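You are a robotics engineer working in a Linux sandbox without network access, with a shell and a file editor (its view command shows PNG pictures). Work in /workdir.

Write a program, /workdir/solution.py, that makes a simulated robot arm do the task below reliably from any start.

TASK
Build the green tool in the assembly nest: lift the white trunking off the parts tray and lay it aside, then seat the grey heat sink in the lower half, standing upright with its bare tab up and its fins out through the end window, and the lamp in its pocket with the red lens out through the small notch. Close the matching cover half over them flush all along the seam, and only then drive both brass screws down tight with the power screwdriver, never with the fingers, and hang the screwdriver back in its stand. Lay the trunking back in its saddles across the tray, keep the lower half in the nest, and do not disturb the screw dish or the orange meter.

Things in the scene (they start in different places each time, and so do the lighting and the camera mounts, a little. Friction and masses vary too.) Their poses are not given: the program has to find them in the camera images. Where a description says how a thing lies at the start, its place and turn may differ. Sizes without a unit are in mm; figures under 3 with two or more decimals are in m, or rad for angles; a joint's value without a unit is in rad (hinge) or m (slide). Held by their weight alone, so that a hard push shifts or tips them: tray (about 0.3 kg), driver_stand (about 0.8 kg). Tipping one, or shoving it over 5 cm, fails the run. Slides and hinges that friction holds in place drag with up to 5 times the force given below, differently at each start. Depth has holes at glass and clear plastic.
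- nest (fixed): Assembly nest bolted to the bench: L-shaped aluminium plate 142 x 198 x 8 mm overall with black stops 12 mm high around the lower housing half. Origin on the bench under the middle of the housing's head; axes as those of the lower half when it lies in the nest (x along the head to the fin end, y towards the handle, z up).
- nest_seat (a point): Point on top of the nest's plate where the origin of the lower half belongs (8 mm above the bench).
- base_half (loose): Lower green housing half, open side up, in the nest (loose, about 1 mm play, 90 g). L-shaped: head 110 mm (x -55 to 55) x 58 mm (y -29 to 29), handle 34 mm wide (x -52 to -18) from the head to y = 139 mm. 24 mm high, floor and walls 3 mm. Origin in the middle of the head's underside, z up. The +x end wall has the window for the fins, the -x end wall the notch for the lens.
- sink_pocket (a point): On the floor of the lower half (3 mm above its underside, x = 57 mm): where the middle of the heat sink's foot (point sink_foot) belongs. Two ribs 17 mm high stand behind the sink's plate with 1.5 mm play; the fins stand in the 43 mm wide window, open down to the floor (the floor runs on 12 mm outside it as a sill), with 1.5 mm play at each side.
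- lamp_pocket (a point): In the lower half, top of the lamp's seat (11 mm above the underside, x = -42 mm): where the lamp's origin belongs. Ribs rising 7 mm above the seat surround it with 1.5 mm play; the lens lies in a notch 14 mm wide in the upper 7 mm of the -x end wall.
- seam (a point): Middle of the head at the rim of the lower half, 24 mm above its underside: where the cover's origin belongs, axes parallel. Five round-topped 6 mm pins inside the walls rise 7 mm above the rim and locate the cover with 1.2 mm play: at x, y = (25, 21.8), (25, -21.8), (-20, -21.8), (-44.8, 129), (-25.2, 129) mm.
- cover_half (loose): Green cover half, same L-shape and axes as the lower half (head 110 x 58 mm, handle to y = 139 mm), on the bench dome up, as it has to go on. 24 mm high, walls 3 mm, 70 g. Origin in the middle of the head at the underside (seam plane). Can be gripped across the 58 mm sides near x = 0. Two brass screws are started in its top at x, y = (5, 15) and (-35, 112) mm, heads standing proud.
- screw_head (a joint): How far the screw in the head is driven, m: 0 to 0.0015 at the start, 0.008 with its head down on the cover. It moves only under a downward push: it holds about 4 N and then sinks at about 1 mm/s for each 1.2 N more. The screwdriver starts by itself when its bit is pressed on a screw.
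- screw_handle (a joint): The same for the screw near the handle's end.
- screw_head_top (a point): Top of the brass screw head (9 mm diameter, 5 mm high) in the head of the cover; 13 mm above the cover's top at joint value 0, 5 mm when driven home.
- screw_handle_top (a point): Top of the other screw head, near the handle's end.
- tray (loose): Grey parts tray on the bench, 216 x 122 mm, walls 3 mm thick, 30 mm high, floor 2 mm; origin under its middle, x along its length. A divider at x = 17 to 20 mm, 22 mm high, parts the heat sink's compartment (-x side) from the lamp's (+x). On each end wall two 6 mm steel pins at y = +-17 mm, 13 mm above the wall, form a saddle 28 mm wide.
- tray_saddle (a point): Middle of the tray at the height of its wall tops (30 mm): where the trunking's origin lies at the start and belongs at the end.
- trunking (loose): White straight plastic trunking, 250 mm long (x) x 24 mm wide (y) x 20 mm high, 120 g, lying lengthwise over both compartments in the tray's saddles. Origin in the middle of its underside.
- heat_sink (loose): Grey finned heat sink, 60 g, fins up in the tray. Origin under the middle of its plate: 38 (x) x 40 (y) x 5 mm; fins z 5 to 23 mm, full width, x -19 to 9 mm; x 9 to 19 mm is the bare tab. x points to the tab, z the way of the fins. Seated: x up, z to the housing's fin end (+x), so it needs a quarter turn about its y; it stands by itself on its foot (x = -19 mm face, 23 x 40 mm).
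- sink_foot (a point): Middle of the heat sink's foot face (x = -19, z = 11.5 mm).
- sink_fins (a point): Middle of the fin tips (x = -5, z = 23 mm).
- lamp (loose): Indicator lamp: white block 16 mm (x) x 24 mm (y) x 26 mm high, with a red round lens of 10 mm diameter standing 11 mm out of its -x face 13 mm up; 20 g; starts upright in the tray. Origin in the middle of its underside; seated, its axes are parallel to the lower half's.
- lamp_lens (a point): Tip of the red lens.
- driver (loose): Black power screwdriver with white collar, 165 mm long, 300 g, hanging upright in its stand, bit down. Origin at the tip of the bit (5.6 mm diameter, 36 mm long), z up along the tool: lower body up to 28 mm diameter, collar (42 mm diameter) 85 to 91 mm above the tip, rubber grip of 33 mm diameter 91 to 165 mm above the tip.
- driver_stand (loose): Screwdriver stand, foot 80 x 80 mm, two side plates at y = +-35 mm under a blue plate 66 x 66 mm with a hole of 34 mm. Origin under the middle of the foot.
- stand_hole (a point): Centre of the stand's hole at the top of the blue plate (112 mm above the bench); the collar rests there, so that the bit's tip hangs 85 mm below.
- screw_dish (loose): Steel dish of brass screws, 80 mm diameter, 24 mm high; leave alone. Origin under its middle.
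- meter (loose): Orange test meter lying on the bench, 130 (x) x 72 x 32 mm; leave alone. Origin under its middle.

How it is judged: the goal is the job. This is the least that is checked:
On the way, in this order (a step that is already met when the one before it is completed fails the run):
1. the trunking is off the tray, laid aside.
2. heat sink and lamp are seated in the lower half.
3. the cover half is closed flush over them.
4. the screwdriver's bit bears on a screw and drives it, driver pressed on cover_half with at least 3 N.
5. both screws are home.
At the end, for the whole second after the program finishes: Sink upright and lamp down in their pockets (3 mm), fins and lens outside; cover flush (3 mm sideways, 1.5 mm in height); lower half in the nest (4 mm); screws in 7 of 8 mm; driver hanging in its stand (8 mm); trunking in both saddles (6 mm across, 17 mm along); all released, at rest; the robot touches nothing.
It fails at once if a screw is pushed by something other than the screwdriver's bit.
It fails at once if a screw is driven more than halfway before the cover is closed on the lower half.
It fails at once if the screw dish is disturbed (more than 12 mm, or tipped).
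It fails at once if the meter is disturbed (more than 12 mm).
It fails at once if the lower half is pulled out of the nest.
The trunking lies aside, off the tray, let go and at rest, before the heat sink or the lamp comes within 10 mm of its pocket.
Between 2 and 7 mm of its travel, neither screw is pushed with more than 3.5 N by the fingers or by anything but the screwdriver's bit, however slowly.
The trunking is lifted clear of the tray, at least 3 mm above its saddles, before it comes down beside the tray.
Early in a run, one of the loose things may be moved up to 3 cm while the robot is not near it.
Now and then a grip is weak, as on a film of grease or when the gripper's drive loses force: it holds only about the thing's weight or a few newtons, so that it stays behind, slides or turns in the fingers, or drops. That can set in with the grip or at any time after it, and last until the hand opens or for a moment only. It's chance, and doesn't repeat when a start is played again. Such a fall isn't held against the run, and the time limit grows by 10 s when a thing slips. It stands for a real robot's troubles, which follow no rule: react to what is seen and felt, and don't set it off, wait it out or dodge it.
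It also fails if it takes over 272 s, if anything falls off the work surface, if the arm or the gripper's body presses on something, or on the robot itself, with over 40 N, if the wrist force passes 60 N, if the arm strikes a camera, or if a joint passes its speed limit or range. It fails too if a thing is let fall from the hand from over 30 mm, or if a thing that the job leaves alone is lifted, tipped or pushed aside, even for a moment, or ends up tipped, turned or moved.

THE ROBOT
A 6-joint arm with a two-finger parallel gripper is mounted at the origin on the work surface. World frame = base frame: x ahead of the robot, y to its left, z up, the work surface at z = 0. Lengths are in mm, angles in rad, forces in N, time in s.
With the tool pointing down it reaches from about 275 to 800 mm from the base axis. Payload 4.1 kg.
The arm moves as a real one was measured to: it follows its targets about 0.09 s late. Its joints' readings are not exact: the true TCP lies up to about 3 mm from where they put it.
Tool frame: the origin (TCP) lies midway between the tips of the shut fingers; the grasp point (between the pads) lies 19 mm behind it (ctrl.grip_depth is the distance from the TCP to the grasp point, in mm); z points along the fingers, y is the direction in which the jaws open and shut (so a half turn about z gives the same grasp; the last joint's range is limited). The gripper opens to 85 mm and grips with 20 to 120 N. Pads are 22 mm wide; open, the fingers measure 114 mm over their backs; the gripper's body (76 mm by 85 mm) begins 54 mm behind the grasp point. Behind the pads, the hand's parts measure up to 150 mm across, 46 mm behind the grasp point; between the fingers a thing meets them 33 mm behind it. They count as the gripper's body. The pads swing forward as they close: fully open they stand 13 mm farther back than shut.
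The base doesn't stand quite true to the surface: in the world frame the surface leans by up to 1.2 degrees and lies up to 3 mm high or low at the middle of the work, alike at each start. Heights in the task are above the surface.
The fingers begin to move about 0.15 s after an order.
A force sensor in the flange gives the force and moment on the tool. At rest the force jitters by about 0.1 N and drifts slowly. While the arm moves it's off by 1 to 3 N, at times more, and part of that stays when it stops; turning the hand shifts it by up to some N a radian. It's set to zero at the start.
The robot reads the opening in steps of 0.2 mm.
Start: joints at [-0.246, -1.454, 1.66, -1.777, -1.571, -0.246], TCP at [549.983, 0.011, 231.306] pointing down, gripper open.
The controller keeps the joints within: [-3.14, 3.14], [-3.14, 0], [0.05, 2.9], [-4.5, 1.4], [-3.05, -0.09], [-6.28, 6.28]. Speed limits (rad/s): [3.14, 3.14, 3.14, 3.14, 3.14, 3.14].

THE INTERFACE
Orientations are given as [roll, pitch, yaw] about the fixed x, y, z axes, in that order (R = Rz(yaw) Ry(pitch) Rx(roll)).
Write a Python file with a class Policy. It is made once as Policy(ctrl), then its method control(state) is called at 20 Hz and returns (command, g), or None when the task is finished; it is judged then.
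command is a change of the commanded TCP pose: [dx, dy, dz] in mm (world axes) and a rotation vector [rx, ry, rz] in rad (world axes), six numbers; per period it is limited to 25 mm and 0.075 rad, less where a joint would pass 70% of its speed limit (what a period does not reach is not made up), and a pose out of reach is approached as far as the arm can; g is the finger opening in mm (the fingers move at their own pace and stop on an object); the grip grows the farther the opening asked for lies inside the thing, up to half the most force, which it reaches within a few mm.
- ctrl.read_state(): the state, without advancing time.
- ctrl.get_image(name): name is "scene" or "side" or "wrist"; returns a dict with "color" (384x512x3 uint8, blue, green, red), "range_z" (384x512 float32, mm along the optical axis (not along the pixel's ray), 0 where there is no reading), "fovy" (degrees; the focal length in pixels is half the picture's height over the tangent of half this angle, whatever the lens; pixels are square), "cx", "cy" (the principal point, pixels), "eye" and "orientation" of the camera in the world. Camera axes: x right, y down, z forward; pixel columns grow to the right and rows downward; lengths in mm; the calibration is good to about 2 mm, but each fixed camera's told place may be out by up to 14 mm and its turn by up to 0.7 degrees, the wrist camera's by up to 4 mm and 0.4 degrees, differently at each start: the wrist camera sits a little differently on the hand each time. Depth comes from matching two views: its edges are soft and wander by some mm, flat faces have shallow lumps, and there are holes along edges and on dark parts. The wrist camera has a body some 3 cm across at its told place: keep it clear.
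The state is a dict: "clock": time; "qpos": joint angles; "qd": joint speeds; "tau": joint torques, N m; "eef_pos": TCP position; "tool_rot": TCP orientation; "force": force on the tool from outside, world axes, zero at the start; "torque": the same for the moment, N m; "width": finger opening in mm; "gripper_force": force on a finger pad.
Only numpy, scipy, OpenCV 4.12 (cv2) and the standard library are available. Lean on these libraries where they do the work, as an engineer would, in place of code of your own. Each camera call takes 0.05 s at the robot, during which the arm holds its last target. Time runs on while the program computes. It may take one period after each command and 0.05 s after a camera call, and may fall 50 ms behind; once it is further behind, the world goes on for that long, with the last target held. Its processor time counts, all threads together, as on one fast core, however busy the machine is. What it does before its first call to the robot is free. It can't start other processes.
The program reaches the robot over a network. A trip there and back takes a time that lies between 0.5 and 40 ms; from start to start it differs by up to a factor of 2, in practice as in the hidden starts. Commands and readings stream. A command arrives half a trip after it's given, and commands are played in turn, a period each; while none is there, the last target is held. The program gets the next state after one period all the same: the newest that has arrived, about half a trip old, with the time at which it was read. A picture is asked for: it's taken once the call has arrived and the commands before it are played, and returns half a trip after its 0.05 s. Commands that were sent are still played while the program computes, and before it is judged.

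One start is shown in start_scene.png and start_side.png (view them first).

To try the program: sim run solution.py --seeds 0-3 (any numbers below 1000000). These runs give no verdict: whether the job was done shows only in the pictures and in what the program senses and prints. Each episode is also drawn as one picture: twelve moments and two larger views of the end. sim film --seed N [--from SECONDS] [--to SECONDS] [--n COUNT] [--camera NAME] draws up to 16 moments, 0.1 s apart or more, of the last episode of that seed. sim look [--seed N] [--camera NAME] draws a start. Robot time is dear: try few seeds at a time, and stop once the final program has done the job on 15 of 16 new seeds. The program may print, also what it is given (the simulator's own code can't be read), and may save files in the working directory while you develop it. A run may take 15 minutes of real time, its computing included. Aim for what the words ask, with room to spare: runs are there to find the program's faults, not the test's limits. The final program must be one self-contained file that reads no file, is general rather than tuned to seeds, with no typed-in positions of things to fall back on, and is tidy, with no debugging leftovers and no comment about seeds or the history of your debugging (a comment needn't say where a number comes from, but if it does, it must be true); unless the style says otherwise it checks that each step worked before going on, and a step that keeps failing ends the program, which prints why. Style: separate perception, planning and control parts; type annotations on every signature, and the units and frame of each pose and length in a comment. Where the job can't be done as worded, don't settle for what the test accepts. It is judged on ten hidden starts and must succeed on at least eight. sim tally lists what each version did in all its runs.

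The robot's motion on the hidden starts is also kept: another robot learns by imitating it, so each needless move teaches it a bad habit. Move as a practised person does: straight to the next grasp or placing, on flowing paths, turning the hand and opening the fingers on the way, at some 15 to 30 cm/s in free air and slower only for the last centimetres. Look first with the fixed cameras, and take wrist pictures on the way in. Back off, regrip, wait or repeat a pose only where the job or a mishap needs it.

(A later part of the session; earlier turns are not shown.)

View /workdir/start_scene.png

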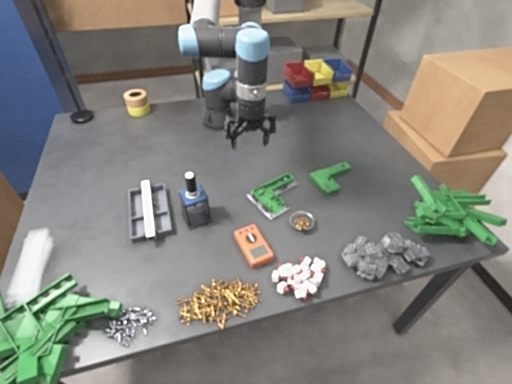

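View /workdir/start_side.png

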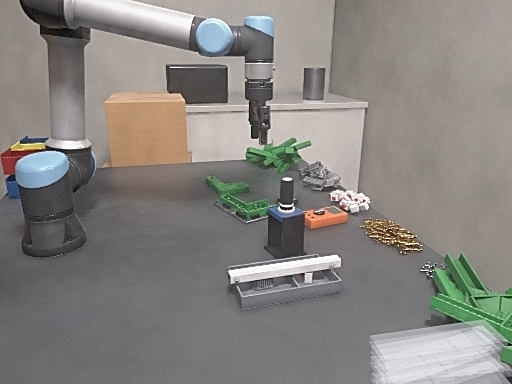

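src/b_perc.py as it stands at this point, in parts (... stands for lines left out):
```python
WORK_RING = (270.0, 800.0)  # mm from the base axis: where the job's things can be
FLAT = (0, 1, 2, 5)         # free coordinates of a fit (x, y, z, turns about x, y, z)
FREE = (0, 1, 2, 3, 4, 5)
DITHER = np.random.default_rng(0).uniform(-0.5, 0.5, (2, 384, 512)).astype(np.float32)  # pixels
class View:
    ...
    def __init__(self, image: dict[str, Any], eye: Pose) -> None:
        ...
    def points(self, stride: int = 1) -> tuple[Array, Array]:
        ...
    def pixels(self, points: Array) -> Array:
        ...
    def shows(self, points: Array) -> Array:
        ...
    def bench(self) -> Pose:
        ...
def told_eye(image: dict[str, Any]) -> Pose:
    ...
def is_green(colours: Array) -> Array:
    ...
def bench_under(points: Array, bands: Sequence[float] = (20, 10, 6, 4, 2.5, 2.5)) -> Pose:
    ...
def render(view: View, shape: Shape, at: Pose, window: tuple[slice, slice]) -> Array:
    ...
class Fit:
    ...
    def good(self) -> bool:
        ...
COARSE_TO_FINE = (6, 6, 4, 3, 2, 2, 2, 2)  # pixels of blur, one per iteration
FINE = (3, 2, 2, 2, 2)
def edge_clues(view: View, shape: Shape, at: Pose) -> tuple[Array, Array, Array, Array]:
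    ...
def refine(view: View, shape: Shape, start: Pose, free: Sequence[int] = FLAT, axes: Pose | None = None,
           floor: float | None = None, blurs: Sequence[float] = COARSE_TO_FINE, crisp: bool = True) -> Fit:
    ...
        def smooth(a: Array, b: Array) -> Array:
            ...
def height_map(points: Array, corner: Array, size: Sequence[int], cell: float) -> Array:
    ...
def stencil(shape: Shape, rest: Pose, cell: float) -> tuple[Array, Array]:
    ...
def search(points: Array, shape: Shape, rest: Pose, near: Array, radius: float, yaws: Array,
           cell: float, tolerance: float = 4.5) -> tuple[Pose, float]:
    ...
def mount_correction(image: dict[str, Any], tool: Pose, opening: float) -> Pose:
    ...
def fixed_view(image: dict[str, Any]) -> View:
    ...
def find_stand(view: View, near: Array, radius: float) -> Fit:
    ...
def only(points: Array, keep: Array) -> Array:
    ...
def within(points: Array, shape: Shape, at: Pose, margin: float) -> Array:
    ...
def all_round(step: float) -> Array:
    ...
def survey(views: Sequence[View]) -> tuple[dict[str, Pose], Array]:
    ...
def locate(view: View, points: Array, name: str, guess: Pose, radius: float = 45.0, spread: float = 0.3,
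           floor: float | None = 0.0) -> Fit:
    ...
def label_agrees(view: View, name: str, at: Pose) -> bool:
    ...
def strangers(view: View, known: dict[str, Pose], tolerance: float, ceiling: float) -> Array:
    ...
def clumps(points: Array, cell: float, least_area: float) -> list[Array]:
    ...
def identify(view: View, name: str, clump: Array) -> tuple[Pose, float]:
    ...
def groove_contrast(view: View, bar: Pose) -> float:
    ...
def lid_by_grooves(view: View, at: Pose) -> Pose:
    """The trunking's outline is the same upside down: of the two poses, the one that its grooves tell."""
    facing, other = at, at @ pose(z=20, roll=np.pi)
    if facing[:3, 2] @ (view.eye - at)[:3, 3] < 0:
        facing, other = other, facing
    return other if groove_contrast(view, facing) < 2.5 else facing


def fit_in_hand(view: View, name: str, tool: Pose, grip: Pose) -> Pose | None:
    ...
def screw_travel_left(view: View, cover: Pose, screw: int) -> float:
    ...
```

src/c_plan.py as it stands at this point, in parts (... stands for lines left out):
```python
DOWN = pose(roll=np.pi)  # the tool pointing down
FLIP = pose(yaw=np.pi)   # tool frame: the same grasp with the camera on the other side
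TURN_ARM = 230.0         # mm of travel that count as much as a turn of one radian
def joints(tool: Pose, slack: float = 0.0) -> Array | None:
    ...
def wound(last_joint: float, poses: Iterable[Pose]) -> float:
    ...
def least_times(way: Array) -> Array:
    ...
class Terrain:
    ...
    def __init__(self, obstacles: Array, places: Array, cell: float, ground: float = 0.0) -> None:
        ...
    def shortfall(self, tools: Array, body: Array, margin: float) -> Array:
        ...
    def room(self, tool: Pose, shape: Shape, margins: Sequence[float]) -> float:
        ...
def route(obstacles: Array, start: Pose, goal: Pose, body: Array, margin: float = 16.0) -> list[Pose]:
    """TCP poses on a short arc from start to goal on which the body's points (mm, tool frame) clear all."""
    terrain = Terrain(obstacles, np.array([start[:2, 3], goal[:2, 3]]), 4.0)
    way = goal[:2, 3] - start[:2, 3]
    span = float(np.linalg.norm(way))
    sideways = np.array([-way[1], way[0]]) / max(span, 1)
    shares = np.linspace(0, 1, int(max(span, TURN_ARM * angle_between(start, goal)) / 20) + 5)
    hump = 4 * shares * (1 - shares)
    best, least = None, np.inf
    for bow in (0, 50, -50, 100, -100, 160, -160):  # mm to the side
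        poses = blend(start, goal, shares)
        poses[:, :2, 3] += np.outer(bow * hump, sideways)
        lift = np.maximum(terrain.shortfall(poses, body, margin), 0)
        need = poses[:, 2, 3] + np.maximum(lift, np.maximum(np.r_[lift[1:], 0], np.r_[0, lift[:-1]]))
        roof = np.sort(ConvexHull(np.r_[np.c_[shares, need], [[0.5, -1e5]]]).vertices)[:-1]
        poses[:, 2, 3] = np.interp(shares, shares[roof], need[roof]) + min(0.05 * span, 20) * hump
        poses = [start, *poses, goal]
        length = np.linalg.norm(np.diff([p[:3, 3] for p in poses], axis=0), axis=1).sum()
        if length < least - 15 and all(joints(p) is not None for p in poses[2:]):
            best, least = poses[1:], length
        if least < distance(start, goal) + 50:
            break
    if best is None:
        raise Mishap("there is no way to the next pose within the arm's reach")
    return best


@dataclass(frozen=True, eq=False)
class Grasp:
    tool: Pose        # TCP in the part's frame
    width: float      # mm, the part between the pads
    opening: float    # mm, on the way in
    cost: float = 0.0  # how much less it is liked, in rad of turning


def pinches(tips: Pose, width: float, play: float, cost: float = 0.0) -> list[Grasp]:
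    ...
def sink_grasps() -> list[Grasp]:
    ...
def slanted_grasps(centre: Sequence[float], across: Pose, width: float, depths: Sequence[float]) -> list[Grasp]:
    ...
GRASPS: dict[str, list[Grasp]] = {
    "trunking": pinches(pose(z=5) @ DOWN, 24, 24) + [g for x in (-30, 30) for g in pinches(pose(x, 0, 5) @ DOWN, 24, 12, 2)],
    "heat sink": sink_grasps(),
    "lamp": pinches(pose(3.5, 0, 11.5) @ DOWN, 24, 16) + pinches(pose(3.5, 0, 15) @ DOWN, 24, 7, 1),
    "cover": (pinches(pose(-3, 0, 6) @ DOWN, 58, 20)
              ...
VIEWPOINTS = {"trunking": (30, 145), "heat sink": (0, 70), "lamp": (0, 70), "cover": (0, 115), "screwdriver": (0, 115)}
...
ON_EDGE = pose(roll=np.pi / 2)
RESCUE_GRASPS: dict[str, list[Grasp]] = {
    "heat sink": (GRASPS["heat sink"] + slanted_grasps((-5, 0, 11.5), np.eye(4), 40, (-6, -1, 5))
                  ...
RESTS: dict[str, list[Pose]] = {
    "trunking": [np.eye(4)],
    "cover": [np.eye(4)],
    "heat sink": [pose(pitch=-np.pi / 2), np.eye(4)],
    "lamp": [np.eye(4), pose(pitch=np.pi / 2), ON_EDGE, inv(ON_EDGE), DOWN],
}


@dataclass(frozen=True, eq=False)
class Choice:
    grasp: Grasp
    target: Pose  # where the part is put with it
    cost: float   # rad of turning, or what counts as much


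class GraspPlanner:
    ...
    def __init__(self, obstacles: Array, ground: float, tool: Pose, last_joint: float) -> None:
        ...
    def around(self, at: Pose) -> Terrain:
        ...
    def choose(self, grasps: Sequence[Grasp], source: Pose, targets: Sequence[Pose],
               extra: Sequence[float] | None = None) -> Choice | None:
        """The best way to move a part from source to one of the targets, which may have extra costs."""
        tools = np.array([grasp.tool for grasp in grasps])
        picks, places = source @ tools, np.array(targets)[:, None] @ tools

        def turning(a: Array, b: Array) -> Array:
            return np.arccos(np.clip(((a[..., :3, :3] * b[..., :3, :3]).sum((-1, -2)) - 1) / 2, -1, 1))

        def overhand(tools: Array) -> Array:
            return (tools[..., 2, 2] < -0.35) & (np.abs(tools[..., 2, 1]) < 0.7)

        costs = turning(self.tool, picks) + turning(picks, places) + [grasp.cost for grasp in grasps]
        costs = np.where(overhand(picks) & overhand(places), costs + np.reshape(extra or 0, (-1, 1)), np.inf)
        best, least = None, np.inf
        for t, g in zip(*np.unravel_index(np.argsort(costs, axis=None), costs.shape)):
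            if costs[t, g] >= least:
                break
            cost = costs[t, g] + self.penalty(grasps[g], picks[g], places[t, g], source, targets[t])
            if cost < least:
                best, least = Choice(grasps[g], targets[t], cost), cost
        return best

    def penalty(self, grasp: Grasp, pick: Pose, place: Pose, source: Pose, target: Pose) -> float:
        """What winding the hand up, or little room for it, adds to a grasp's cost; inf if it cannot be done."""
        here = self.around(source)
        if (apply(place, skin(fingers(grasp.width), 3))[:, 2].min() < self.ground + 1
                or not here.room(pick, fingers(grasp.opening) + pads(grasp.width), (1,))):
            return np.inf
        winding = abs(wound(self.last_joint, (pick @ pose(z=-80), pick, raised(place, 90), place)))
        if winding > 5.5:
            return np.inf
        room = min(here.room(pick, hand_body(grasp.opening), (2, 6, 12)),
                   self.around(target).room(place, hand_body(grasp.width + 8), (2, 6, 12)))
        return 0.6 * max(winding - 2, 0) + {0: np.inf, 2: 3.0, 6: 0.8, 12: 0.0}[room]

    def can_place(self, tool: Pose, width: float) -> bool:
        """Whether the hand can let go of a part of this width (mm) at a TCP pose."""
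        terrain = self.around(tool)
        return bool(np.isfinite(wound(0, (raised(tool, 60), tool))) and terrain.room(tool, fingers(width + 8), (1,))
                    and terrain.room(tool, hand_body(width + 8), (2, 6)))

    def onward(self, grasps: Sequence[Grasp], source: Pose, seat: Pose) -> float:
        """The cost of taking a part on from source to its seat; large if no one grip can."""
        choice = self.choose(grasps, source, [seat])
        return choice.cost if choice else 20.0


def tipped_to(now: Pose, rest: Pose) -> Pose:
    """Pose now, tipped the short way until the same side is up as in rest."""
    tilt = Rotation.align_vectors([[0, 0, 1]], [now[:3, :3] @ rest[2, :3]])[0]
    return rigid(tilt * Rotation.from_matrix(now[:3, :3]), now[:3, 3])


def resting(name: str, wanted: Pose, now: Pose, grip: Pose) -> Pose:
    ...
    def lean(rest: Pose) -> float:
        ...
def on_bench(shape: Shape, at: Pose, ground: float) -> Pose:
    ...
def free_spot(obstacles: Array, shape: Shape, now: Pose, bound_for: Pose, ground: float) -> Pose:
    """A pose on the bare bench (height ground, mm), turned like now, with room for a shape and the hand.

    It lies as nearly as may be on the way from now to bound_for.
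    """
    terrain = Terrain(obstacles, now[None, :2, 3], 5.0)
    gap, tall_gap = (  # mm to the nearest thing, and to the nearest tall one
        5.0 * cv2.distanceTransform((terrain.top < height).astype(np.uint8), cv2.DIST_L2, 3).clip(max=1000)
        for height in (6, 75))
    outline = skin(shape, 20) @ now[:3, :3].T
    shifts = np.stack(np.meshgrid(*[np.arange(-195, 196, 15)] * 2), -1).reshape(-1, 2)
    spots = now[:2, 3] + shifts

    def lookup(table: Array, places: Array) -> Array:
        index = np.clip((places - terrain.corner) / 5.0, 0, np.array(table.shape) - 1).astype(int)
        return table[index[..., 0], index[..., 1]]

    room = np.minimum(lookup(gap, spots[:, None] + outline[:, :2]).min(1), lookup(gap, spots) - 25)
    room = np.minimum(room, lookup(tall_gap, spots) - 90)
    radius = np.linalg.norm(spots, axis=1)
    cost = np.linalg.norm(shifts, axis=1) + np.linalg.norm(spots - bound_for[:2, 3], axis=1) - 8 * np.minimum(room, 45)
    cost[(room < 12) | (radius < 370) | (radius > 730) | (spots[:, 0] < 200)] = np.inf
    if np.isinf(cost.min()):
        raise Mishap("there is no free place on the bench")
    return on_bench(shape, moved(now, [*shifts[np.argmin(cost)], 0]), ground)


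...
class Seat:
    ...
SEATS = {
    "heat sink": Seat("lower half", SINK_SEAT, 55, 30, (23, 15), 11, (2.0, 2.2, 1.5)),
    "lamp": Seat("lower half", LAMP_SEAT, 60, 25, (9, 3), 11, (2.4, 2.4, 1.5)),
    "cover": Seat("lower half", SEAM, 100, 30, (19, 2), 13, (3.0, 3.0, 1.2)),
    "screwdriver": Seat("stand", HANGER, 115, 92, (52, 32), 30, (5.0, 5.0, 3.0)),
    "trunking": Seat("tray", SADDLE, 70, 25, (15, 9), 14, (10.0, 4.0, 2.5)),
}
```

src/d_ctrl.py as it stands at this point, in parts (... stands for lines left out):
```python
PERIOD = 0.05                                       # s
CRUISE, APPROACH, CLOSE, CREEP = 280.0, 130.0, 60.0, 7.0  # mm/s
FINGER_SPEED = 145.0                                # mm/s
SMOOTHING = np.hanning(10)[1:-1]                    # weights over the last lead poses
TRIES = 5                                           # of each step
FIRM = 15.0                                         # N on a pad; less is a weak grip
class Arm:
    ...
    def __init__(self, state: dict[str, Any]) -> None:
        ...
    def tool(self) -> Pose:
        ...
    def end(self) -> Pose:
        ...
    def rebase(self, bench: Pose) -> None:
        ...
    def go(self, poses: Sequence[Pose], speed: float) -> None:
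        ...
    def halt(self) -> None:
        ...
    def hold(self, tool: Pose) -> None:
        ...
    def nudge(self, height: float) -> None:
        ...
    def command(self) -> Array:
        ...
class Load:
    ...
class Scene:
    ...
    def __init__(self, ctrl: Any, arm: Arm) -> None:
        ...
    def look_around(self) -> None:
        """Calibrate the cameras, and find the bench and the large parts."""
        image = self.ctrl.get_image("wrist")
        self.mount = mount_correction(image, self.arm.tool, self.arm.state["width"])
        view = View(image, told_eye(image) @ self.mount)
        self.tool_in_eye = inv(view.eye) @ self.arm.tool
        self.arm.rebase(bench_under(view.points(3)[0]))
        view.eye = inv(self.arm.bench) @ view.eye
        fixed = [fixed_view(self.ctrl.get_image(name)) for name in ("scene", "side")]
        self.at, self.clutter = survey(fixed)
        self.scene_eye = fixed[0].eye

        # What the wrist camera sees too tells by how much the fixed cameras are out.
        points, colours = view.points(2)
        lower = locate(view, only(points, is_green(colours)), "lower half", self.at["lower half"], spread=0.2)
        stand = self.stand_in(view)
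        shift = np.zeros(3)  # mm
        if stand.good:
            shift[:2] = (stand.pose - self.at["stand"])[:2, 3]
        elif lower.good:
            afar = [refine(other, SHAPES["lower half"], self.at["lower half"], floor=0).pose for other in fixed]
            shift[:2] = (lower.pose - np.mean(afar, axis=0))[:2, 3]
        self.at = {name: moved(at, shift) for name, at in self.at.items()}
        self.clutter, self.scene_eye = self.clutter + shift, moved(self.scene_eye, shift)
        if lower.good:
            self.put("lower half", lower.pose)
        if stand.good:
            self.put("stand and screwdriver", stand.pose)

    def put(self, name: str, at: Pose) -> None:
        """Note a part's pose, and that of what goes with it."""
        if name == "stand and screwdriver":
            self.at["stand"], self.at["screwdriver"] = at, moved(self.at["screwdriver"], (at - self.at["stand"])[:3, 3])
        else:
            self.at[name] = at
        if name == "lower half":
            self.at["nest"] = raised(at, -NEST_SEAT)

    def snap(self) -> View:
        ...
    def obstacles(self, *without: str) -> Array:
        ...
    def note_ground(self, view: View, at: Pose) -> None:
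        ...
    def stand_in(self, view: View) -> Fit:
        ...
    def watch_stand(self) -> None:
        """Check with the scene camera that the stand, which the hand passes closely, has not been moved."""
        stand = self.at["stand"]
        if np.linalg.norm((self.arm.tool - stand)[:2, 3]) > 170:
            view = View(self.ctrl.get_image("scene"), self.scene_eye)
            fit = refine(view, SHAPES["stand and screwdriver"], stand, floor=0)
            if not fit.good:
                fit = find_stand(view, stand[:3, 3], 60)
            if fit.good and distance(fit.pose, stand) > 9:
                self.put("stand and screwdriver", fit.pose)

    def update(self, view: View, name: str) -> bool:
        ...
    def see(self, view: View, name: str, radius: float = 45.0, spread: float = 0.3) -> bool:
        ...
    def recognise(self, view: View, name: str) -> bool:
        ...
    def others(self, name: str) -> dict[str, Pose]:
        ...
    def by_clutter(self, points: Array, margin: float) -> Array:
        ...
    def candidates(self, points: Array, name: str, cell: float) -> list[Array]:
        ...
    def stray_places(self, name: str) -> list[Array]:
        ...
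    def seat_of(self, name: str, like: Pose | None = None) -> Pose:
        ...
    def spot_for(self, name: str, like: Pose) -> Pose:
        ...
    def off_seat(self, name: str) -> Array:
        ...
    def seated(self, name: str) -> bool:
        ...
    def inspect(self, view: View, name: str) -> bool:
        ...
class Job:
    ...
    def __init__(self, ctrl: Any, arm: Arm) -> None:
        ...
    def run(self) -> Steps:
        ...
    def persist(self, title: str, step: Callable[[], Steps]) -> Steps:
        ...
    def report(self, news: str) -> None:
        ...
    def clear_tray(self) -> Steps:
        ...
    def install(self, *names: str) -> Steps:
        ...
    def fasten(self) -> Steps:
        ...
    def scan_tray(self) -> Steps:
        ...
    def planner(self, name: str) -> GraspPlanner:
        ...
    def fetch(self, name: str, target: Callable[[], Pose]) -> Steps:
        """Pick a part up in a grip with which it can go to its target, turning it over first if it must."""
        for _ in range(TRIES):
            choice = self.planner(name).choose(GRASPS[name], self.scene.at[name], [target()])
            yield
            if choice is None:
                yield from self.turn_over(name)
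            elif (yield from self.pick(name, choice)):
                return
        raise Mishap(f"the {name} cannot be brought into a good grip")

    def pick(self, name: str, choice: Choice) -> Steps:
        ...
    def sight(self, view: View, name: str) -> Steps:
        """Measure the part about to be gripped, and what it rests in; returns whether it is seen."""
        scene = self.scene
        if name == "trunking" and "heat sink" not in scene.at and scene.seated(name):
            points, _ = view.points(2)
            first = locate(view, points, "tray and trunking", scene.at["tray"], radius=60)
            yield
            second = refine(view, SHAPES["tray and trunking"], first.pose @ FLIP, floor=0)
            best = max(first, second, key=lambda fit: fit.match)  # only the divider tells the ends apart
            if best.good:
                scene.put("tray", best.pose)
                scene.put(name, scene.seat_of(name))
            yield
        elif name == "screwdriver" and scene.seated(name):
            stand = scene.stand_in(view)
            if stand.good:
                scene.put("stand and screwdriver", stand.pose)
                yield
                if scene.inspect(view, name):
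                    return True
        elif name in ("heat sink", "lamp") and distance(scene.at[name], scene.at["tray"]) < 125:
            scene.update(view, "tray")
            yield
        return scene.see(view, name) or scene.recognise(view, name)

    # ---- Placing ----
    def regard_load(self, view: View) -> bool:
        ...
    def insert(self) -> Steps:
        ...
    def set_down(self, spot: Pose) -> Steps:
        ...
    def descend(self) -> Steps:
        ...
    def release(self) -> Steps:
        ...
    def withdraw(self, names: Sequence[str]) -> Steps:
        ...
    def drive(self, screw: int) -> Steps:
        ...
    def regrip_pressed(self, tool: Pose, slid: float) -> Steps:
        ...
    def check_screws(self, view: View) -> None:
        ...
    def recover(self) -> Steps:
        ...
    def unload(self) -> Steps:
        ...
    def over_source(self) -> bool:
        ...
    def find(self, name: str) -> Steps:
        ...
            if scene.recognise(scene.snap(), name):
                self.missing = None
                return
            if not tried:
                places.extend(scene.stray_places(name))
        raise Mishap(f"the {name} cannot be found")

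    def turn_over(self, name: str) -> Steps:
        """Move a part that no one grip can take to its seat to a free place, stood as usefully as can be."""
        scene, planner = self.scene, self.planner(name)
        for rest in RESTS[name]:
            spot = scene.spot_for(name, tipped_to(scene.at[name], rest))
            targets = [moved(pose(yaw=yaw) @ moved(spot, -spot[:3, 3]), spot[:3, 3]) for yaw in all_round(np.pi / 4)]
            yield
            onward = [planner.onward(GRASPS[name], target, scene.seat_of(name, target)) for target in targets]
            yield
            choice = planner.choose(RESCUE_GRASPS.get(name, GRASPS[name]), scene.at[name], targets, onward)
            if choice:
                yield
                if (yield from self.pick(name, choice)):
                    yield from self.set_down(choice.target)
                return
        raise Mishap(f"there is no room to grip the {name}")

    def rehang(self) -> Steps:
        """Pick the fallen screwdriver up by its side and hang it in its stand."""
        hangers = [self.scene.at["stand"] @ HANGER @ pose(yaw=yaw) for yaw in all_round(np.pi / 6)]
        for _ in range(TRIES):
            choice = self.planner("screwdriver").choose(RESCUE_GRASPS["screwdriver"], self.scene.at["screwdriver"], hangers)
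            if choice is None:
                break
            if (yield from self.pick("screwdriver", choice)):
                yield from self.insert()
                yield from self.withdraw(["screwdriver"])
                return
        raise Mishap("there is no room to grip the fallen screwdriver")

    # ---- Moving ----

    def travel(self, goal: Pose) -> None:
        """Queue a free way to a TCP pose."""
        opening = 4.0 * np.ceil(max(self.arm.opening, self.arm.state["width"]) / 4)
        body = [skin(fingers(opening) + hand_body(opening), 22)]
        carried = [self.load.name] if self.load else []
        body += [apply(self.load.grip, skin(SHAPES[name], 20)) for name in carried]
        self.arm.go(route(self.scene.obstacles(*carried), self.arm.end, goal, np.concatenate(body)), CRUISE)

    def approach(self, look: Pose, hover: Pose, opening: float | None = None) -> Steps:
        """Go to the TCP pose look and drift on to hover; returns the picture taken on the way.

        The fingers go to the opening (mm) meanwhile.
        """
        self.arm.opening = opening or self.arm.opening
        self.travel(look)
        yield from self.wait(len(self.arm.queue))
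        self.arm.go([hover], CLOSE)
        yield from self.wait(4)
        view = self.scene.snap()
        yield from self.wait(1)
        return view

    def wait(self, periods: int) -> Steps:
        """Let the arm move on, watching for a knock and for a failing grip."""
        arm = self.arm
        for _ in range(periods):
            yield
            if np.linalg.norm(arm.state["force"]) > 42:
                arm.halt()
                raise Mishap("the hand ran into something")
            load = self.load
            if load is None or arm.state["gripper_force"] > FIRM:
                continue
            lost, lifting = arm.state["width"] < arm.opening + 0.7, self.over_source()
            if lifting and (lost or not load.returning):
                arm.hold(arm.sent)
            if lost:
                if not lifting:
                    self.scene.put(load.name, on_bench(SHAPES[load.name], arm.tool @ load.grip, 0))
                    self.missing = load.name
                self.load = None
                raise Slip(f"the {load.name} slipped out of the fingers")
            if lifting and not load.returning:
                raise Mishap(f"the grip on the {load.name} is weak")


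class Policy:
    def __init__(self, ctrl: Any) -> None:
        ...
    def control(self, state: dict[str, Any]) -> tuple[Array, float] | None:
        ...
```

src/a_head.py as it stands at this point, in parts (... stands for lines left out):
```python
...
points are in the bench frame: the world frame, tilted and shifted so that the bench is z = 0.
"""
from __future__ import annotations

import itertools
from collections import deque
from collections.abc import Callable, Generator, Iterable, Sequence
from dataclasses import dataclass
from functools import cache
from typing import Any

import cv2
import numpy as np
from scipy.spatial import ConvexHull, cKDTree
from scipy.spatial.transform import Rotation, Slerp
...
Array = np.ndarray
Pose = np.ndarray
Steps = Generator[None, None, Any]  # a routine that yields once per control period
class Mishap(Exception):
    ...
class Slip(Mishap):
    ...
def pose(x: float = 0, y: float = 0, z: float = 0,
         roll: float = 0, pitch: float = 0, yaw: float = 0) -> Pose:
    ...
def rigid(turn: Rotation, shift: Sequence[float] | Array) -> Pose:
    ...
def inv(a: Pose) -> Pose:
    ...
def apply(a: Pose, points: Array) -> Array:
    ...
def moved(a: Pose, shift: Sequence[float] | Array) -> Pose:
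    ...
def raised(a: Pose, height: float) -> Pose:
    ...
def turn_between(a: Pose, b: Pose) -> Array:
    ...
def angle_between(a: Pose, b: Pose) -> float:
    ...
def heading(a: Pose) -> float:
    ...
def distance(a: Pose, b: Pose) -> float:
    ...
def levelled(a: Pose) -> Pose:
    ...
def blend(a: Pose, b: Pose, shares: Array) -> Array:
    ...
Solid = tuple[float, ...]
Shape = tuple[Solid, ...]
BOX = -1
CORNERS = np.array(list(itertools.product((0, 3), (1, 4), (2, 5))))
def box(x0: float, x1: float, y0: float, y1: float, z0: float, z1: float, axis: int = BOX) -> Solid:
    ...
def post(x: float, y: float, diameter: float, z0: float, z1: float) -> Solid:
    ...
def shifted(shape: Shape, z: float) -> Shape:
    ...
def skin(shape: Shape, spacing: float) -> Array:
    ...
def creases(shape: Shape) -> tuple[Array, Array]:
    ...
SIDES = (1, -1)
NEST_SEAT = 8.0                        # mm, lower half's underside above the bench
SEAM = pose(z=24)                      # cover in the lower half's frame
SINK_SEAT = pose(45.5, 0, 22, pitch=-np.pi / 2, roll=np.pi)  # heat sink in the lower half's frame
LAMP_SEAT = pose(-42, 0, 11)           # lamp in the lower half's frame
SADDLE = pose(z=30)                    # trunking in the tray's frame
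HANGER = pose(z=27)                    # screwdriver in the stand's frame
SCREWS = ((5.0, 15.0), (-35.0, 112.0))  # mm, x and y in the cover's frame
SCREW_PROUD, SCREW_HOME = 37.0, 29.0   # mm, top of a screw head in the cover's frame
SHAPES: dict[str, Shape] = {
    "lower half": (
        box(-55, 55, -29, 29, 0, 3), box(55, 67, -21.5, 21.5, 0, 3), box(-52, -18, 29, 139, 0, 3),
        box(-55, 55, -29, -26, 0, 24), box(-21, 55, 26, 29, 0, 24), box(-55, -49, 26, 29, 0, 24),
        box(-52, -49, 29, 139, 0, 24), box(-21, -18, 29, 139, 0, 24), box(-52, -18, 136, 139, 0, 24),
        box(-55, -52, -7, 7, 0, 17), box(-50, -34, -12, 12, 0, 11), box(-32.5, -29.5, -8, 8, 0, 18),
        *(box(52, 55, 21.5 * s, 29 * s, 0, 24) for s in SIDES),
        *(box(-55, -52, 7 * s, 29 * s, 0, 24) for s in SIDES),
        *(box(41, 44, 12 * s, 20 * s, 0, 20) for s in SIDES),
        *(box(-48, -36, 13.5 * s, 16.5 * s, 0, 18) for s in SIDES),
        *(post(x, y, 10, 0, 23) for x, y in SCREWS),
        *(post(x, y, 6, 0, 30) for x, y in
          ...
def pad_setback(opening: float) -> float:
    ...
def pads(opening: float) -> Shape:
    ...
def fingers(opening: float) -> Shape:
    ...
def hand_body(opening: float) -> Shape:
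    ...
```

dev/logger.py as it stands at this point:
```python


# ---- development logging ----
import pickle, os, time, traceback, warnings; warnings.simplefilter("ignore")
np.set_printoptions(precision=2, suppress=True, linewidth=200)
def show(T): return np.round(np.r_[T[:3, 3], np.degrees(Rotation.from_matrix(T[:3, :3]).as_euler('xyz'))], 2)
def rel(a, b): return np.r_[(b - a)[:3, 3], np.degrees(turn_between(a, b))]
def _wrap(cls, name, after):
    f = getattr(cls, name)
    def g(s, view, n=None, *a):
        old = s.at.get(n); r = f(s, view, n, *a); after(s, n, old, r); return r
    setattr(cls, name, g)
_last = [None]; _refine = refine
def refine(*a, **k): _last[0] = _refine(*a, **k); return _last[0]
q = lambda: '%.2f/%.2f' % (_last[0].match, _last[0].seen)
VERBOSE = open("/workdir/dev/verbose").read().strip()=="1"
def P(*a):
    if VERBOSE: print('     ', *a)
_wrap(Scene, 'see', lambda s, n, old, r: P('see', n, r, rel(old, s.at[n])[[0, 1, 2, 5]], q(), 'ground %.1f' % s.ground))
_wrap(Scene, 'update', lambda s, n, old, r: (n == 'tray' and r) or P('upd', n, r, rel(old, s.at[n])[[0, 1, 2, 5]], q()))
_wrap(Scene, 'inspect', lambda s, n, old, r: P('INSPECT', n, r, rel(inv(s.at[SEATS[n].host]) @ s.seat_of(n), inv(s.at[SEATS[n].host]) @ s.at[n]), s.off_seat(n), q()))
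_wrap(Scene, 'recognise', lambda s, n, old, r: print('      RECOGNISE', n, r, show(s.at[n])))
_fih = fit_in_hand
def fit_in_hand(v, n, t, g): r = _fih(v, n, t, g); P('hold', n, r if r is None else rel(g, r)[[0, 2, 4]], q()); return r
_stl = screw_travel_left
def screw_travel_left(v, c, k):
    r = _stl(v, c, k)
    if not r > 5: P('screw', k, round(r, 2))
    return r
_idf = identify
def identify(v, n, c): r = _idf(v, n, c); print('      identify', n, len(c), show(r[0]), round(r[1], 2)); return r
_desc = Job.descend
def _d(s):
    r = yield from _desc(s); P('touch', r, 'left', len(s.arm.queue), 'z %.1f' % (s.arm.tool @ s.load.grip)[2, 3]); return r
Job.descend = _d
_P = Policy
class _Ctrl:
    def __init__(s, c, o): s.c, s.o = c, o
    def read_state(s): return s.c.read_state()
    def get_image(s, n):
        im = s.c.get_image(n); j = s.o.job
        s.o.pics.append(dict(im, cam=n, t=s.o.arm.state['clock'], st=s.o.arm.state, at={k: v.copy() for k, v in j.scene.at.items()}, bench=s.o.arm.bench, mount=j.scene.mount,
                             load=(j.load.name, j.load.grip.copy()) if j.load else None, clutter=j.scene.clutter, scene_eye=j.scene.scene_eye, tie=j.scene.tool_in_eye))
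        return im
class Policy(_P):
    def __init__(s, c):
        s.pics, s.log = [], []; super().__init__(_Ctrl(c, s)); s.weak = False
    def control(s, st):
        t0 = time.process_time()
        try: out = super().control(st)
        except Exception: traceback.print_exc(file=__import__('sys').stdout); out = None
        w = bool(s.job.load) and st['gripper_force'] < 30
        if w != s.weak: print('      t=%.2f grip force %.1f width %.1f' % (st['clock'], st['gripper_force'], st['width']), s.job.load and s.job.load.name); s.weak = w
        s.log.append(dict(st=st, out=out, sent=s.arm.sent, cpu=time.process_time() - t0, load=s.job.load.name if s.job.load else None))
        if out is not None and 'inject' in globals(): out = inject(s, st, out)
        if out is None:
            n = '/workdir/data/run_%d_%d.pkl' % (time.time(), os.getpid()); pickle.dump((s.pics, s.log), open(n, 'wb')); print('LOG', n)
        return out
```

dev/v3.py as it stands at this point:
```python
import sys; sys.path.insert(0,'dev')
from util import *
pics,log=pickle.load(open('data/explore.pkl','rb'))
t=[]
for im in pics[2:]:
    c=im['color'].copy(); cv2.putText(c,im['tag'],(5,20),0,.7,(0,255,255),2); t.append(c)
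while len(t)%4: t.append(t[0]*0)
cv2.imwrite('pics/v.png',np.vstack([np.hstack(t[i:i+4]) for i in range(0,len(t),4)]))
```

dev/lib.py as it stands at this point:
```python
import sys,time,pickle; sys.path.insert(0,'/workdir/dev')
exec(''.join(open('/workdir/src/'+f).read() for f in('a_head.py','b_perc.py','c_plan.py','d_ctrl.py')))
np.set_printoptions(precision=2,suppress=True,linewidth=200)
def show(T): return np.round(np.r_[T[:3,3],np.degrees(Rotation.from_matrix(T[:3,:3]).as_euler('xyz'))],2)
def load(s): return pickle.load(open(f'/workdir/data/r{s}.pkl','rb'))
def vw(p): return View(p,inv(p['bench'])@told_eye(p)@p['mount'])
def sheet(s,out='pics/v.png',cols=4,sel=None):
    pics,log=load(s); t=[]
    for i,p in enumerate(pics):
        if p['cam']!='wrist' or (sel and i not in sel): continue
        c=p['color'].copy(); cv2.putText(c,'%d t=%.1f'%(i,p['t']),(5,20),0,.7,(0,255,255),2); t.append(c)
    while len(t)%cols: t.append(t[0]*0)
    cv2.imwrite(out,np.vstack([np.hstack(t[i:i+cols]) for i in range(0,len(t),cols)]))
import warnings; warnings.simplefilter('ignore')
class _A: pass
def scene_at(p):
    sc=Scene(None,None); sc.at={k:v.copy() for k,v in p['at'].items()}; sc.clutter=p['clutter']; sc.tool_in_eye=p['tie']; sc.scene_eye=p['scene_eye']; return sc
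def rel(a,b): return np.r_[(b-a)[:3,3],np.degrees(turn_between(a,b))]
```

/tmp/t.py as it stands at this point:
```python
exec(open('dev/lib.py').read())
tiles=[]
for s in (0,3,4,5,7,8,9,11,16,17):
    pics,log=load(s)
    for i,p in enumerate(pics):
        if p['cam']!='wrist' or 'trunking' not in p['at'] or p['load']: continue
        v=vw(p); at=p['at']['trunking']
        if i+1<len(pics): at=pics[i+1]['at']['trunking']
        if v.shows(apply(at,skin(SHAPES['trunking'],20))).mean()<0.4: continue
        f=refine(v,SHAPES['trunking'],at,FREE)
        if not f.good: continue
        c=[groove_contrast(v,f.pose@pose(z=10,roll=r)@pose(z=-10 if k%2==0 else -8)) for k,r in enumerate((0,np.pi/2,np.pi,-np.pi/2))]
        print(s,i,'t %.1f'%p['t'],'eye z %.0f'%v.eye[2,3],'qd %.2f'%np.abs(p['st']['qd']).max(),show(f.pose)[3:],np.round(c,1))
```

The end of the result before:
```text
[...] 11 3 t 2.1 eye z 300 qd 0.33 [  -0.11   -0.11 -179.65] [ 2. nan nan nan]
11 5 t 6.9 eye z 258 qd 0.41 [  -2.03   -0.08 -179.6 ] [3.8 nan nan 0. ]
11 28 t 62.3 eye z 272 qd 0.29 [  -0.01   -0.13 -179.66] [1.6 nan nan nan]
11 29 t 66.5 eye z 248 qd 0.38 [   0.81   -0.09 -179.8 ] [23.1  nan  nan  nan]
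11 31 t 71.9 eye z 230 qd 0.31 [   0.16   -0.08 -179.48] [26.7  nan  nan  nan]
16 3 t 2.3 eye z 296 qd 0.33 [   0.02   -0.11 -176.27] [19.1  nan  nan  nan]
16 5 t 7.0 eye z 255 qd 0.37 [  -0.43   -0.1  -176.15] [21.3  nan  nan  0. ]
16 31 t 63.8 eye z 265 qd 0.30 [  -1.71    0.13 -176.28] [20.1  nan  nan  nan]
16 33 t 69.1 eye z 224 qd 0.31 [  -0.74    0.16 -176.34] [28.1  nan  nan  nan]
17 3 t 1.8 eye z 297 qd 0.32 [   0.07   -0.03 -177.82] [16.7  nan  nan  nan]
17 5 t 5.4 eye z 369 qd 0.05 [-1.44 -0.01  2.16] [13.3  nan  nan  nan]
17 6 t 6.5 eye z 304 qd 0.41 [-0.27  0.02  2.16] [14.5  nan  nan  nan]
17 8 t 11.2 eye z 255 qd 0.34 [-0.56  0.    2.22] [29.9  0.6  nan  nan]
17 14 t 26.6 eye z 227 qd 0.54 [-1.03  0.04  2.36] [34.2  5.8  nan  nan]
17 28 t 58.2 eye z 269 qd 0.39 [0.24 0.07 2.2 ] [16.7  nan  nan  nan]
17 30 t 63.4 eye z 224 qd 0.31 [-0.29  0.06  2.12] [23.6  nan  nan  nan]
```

```bash
cd /workdir && cat > /tmp/e3.py <<'E'
exec(open('dev/ed.py').read())
b=F('b_perc.py')
b.r("groove_contrast(view, facing) < 2.5","groove_contrast(view, facing) < 4")
b.r('''    """The trunking's outline is the same upside down: of the two poses, the one that its grooves tell."""''',
    '''    """The trunking's outline is the same upside down: of the two poses, the one that a still picture shows."""''')
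c=F('c_plan.py')
c.between('    best, least = None, np.inf\n    for bow in','@dataclass(frozen=True, eq=False)\nclass Grasp:','''    best, least = None, np.inf
    for bow, early in itertools.product((0, 50, -50, 100, -100, 160, -160), (0, 0.22, -0.22)):
        poses = blend(start, goal, shares)
        poses[:, :3, :3] = blend(start, goal, shares + early * hump)[:, :3, :3]  # turn early or late
        poses[:, :2, 3] += np.outer(bow * hump, sideways)                         # mm to the side
        lift = np.maximum(terrain.shortfall(poses, body, margin), 0)
        need = poses[:, 2, 3] + np.maximum(lift, np.maximum(np.r_[lift[1:], 0], np.r_[0, lift[:-1]]))
        roof = np.sort(ConvexHull(np.r_[np.c_[shares, need], [[0.5, -1e5]]]).vertices)[:-1]
        poses[:, 2, 3] = np.interp(shares, shares[roof], need[roof]) + min(0.05 * span, 20) * hump
        poses = np.array([start, *poses, goal])
        climb = poses[:, 2, 3].max() - max(start[2, 3], goal[2, 3])  # mm
        effort = np.linalg.norm(np.diff(poses[:, :3, 3], axis=0), axis=1).sum() + climb
        if effort < least - 15 and all(joints(p) is not None for p in poses[2:]):
            best, least = list(poses[1:]), effort
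        if least < distance(start, goal) + 60:
            break
    if best is None:
        raise Mishap("there is no way to the next pose within the arm's reach")
    return best


''')
c.r("return (tools[..., 2, 2] < -0.35) & (np.abs(tools[..., 2, 1]) < 0.7)","return (tools[..., 2, 2] < -0.35) & (np.abs(tools[..., 2, 1]) < roll)")
c.r("def overhand(tools: Array) -> Array:","def overhand(tools: Array, roll: float) -> Array:")
c.r("overhand(picks) & overhand(places)","overhand(picks, 0.7) & overhand(places, 0.9)")
c.between('    def onward(','def tipped_to(','''    def onward(self, name: str, source: Pose, seat: Pose) -> float:
        """The cost of taking a part on from source to its seat; large if it must be put down again first."""
        choice = self.choose(GRASPS[name], source, [seat])
        if choice:
            return choice.cost
        stood = on_bench(SHAPES[name], tipped_to(source, RESTS[name][0]), self.ground)
        return 10.0 if self.choose(RESCUE_GRASPS.get(name, GRASPS[name]), source, spun(stood)) else 30.0


def spun(at: Pose) -> list[Pose]:
    """A pose, turned all round the vertical through its origin."""
    return [rigid(Rotation.from_euler("z", yaw) * Rotation.from_matrix(at[:3, :3]), at[:3, 3])
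            for yaw in all_round(np.pi / 4)]


def toppling(bar: Pose) -> tuple[list[Grasp], list[Pose]]:
    """For the trunking on its side or lid: grasps by its top edges, and poses just past its balance towards upright."""
    quarters = round(np.arctan2(bar[2, 1], bar[2, 2]) / (np.pi / 2))
    width, height = (20.0, 24.0) if quarters % 2 else (24.0, 20.0)  # mm, as it lies
    grasps = [grasp for x in (0, -30, 30) for grasp in pinches(
        pose(x, 0, 10, roll=-quarters * np.pi / 2) @ pose(z=height / 2 - 6) @ DOWN, width, 14, abs(x) / 30)]
    lean = np.arctan2(width, height) + 0.18
    return grasps, [levelled(bar) @ pose(roll=-side * lean) for side in ((quarters,) if quarters % 2 else SIDES)]


''')
c.r('''    cost[(room < 12) |''','''    cost += 3 * np.maximum(440 - radius, 0)  # near its base the arm cannot lean the hand every way
    cost[(room < 12) |''')
d=F('d_ctrl.py')
d.r('''        if name == "stand and screwdriver":
            self.at["stand"], self.at["screwdriver"] = at, moved(self.at["screwdriver"], (at - self.at["stand"])[:3, 3])
        else:
            self.at[name] = at
        if name == "lower half":
            self.at["nest"] = raised(at, -NEST_SEAT)
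''','''        if name == "stand" and self.seated("screwdriver"):
            self.at["screwdriver"] = moved(self.at["screwdriver"], (at - self.at[name])[:3, 3])
        if name == "lower half":
            self.at["nest"] = raised(at, -NEST_SEAT)
        self.at[name] = at
''')
d.t=d.t.replace('put("stand and screwdriver",','put("stand",'); d.w()
d.r('''            if choice is None:
                yield from self.turn_over(name)
''','''            if choice is None:
                rolled = name == "trunking" and self.scene.at[name][2, 2] < 0.7
                yield from self.roll_over() if rolled else self.turn_over(name)
''')
d.r("return scene.see(view, name) or scene.recognise(view, name)\n\n    # ---- Placing","return scene.see(view, name) or (name != \"trunking\" and scene.recognise(view, name))\n\n    # ---- Placing")
d.between('    def turn_over(','    def rehang(','''    def turn_over(self, name: str) -> Steps:
        """Move a part that no one grip can take to its seat to a free place, stood as usefully as can be."""
        scene, planner = self.scene, self.planner(name)
        choices = []
        for rank, rest in enumerate(RESTS[name]):
            targets = spun(scene.spot_for(name, tipped_to(scene.at[name], rest)))
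            grasps = RESCUE_GRASPS.get(name, GRASPS[name])
            yield
            if not planner.choose(grasps, scene.at[name], targets):
                continue
            onward = []
            for target in targets:
                onward.append(rank + planner.onward(name, target, scene.seat_of(name, target)))
                yield
            choices.append(planner.choose(grasps, scene.at[name], targets, onward))
            if choices[-1].cost < 25:
                break
        if not choices:
            raise Mishap(f"there is no room to grip the {name}")
        choice = min(choices, key=lambda choice: choice.cost)
        yield
        if (yield from self.pick(name, choice)):
            yield from self.set_down(choice.target)

    def roll_over(self) -> Steps:
        """Tip the fallen trunking past its balance in a free place, so that it settles a quarter turn on."""
        arm, scene = self.arm, self.scene
        grasps, leanings = toppling(scene.at["trunking"])
        targets = []
        for leaning in itertools.chain(*map(spun, leanings)):
            with suppress(Mishap):
                targets.append(raised(scene.spot_for("trunking", leaning), 4))
            yield
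        choice = targets and self.planner("trunking").choose(
            grasps, scene.at["trunking"], targets, [distance(t, scene.at["trunking"]) / TURN_ARM for t in targets])
        if not choice:
            raise Mishap("there is no room to roll the trunking over")
        if not (yield from self.pick("trunking", choice)):
            return
        tool = choice.target @ choice.grasp.tool
        scene.note_ground((yield from self.approach(raised(tool, 50), raised(tool, 30))), tool)
        lowest = apply(tool, skin(fingers(choice.grasp.width + 8), 3))[:, 2].min()  # mm
        arm.go([raised(tool, scene.ground + 2 - lowest)], CLOSE)
        yield from self.wait(len(arm.queue) + len(SMOOTHING))
        yield from self.release()
        arm.go([arm.end @ pose(z=-30)], CLOSE)
        self.missing = "trunking"
        yield from self.find("trunking")

''')
d.r('''            if lifting and (lost or not load.returning):
                arm.hold(arm.sent)''','''            if lost or (lifting and not load.returning):
                arm.hold(arm.sent)''')
F('a_head.py').r("from dataclasses import dataclass","from contextlib import suppress\nfrom dataclasses import dataclass")
E
python3 /tmp/e3.py
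python3 - <<'E'
t=open('/workdir/dev/logger.py').read()
t=t.replace("s.o.pics.append(dict(im, cam=n,","s.o.pics.append(dict(im, color=cv2.imencode('.jpg', im['color'], [cv2.IMWRITE_JPEG_QUALITY, 98, cv2.IMWRITE_JPEG_SAMPLING_FACTOR, cv2.IMWRITE_JPEG_SAMPLING_FACTOR_444])[1] if False else im['color'], range_z=(im['range_z'] * 16).clip(0, 65535).astype(np.uint16), cam=n,")
t=t.replace("cv2.imencode('.jpg', im['color'], [cv2.IMWRITE_JPEG_QUALITY, 98, cv2.IMWRITE_JPEG_SAMPLING_FACTOR, cv2.IMWRITE_JPEG_SAMPLING_FACTOR_444])[1] if False else im['color']","im['color']")
t=t.replace("n = '/workdir/data/run_%d_%d.pkl' % (time.time(), os.getpid()); pickle.dump((s.pics, s.log), open(n, 'wb'))","n = '/workdir/data/run_%d_%d.pkl' % (time.time(), os.getpid()); pickle.dump((s.pics[-60:], s.log), open(n, 'wb'))")
open('/workdir/dev/logger.py','w').write(t)
t=open('/workdir/dev/lib.py').read()
t=t.replace("def load(s): return pickle.load(open(f'/workdir/data/r{s}.pkl','rb'))","""def load(s):
    pics,log=pickle.load(open(f'/workdir/data/r{s}.pkl','rb'))
    for p in pics:
        if p['range_z'].dtype==np.uint16: p['range_z']=p['range_z'].astype(np.float32)/16
    return pics,log""")
open('/workdir/dev/lib.py','w').write(t)
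E
cat > /tmp/t.py <<'E'
exec(open('dev/lib.py').read())
_idf=identify
def identify(v,n,c): r=_idf(v,n,c); print('      identify',n,len(c),c.mean(0),show(r[0]),round(r[1],2)); return r
for s,name,idx in ((5,'trunking',[6]),(5,'heat sink',[11,13,14]),(7,'trunking',[6]),(7,'heat sink',[11,13]),(8,'heat sink',[13,14])):
    pics,log=load(s)
    for i in idx:
        p=pics[i]
        if p['cam']!='wrist': continue
        sc=scene_at(p); t=time.process_time(); r=sc.recognise(vw(p),name); print(s,i,name,r,show(sc.at[name]),'%.2f s'%(time.process_time()-t))
pics,log=load(5); p=pics[12]; sc=scene_at(p)
class C:
    def get_image(s,n): return p
sc.ctrl=C(); print(sc.stray_places('heat sink'))
pics,log=load(7); p=[q for q in pics if q['cam']=='scene'][-1]; sc=scene_at(p); sc.ctrl=C(); print(sc.stray_places('heat sink'))
sheet(5,sel=[11,13],cols=2,out='/tmp/a.png'); sheet(7,sel=[11,13],cols=2,out='/tmp/b.png'); cv2.imwrite('pics/v.png',np.vstack([cv2.imread('/tmp/a.png'),cv2.imread('/tmp/b.png')]))
E
python3 /tmp/t.py
```

View /workdir/pics/v.png

```text
      identify trunking 5959 [ 535.21 -455.88   22.19] [ 533.22 -465.32   12.84   91.32    0.06  175.55] 0.82
5 6 trunking True [ 534.93 -445.15   12.63  -90.      0.    175.54] 0.61 s
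      identify heat sink 1848 [629.48 -60.72  23.96] [ 644.18  -66.12   18.01 -178.36   61.05  -15.63] 0.8
5 11 heat sink True [ 644.18  -66.12   18.01 -178.36   61.05  -15.63] 0.72 s
      identify heat sink 2216 [630.99 -61.35  22.99] [ 643.58  -67.48   18.35 -178.49   60.57  -16.7 ] 0.8
5 13 heat sink True [ 643.58  -67.48   18.35 -178.49   60.57  -16.7 ] 0.64 s
5 14 heat sink False [584.02   5.31  19.26  42.27 -88.86 129.97] 0.04 s
      identify trunking 6862 [452.38 515.11  17.97] [448.33 515.43  -0.43   0.64  -0.13 177.81] 0.83
7 6 trunking True [448.2  515.61  -0.43   0.     0.   177.8 ] 0.75 s
8 13 heat sink False [477.4  -94.86  22.68 180.     0.     4.84] 0.07 s
      identify heat sink 2606 [ 482.32 -112.8    24.74] [ 477.13 -110.39   18.39 -129.2   -89.15  -90.49] 0.8
8 14 heat sink True [ 477.17 -110.49   18.36  140.19  -90.      0.  ] 0.65 s
[array([637.75, -58.73,  25.72], dtype=float32), array([232.11, 397.99,  12.04], dtype=float32), array([221.73, 698.27,  12.2 ], dtype=float32)]
[array([562.86,  85.27,  24.08], dtype=float32), array([ 170.71, -222.38,   12.8 ], dtype=float32), array([178.66, 627.61,  13.68], dtype=float32)]
Traceback (most recent call last):
  File "/tmp/t.py", line 15, in <module>
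    sheet(5,sel=[11,13],cols=2,out='/tmp/a.png'); sheet(7,sel=[11,13],cols=2,out='/tmp/b.png'); cv2.imwrite('pics/v.png',np.vstack([cv2.imread('/tmp/a.png'),cv2.imread('/tmp/b.png')]))
                                                  ~~~~~^^^^^^^^^^^^^^^^^^^^^^^^^^^^^^^^^^^^^^^
  File "<string>", line 17, in sheet
ValueError: need at least one array to concatenate
```

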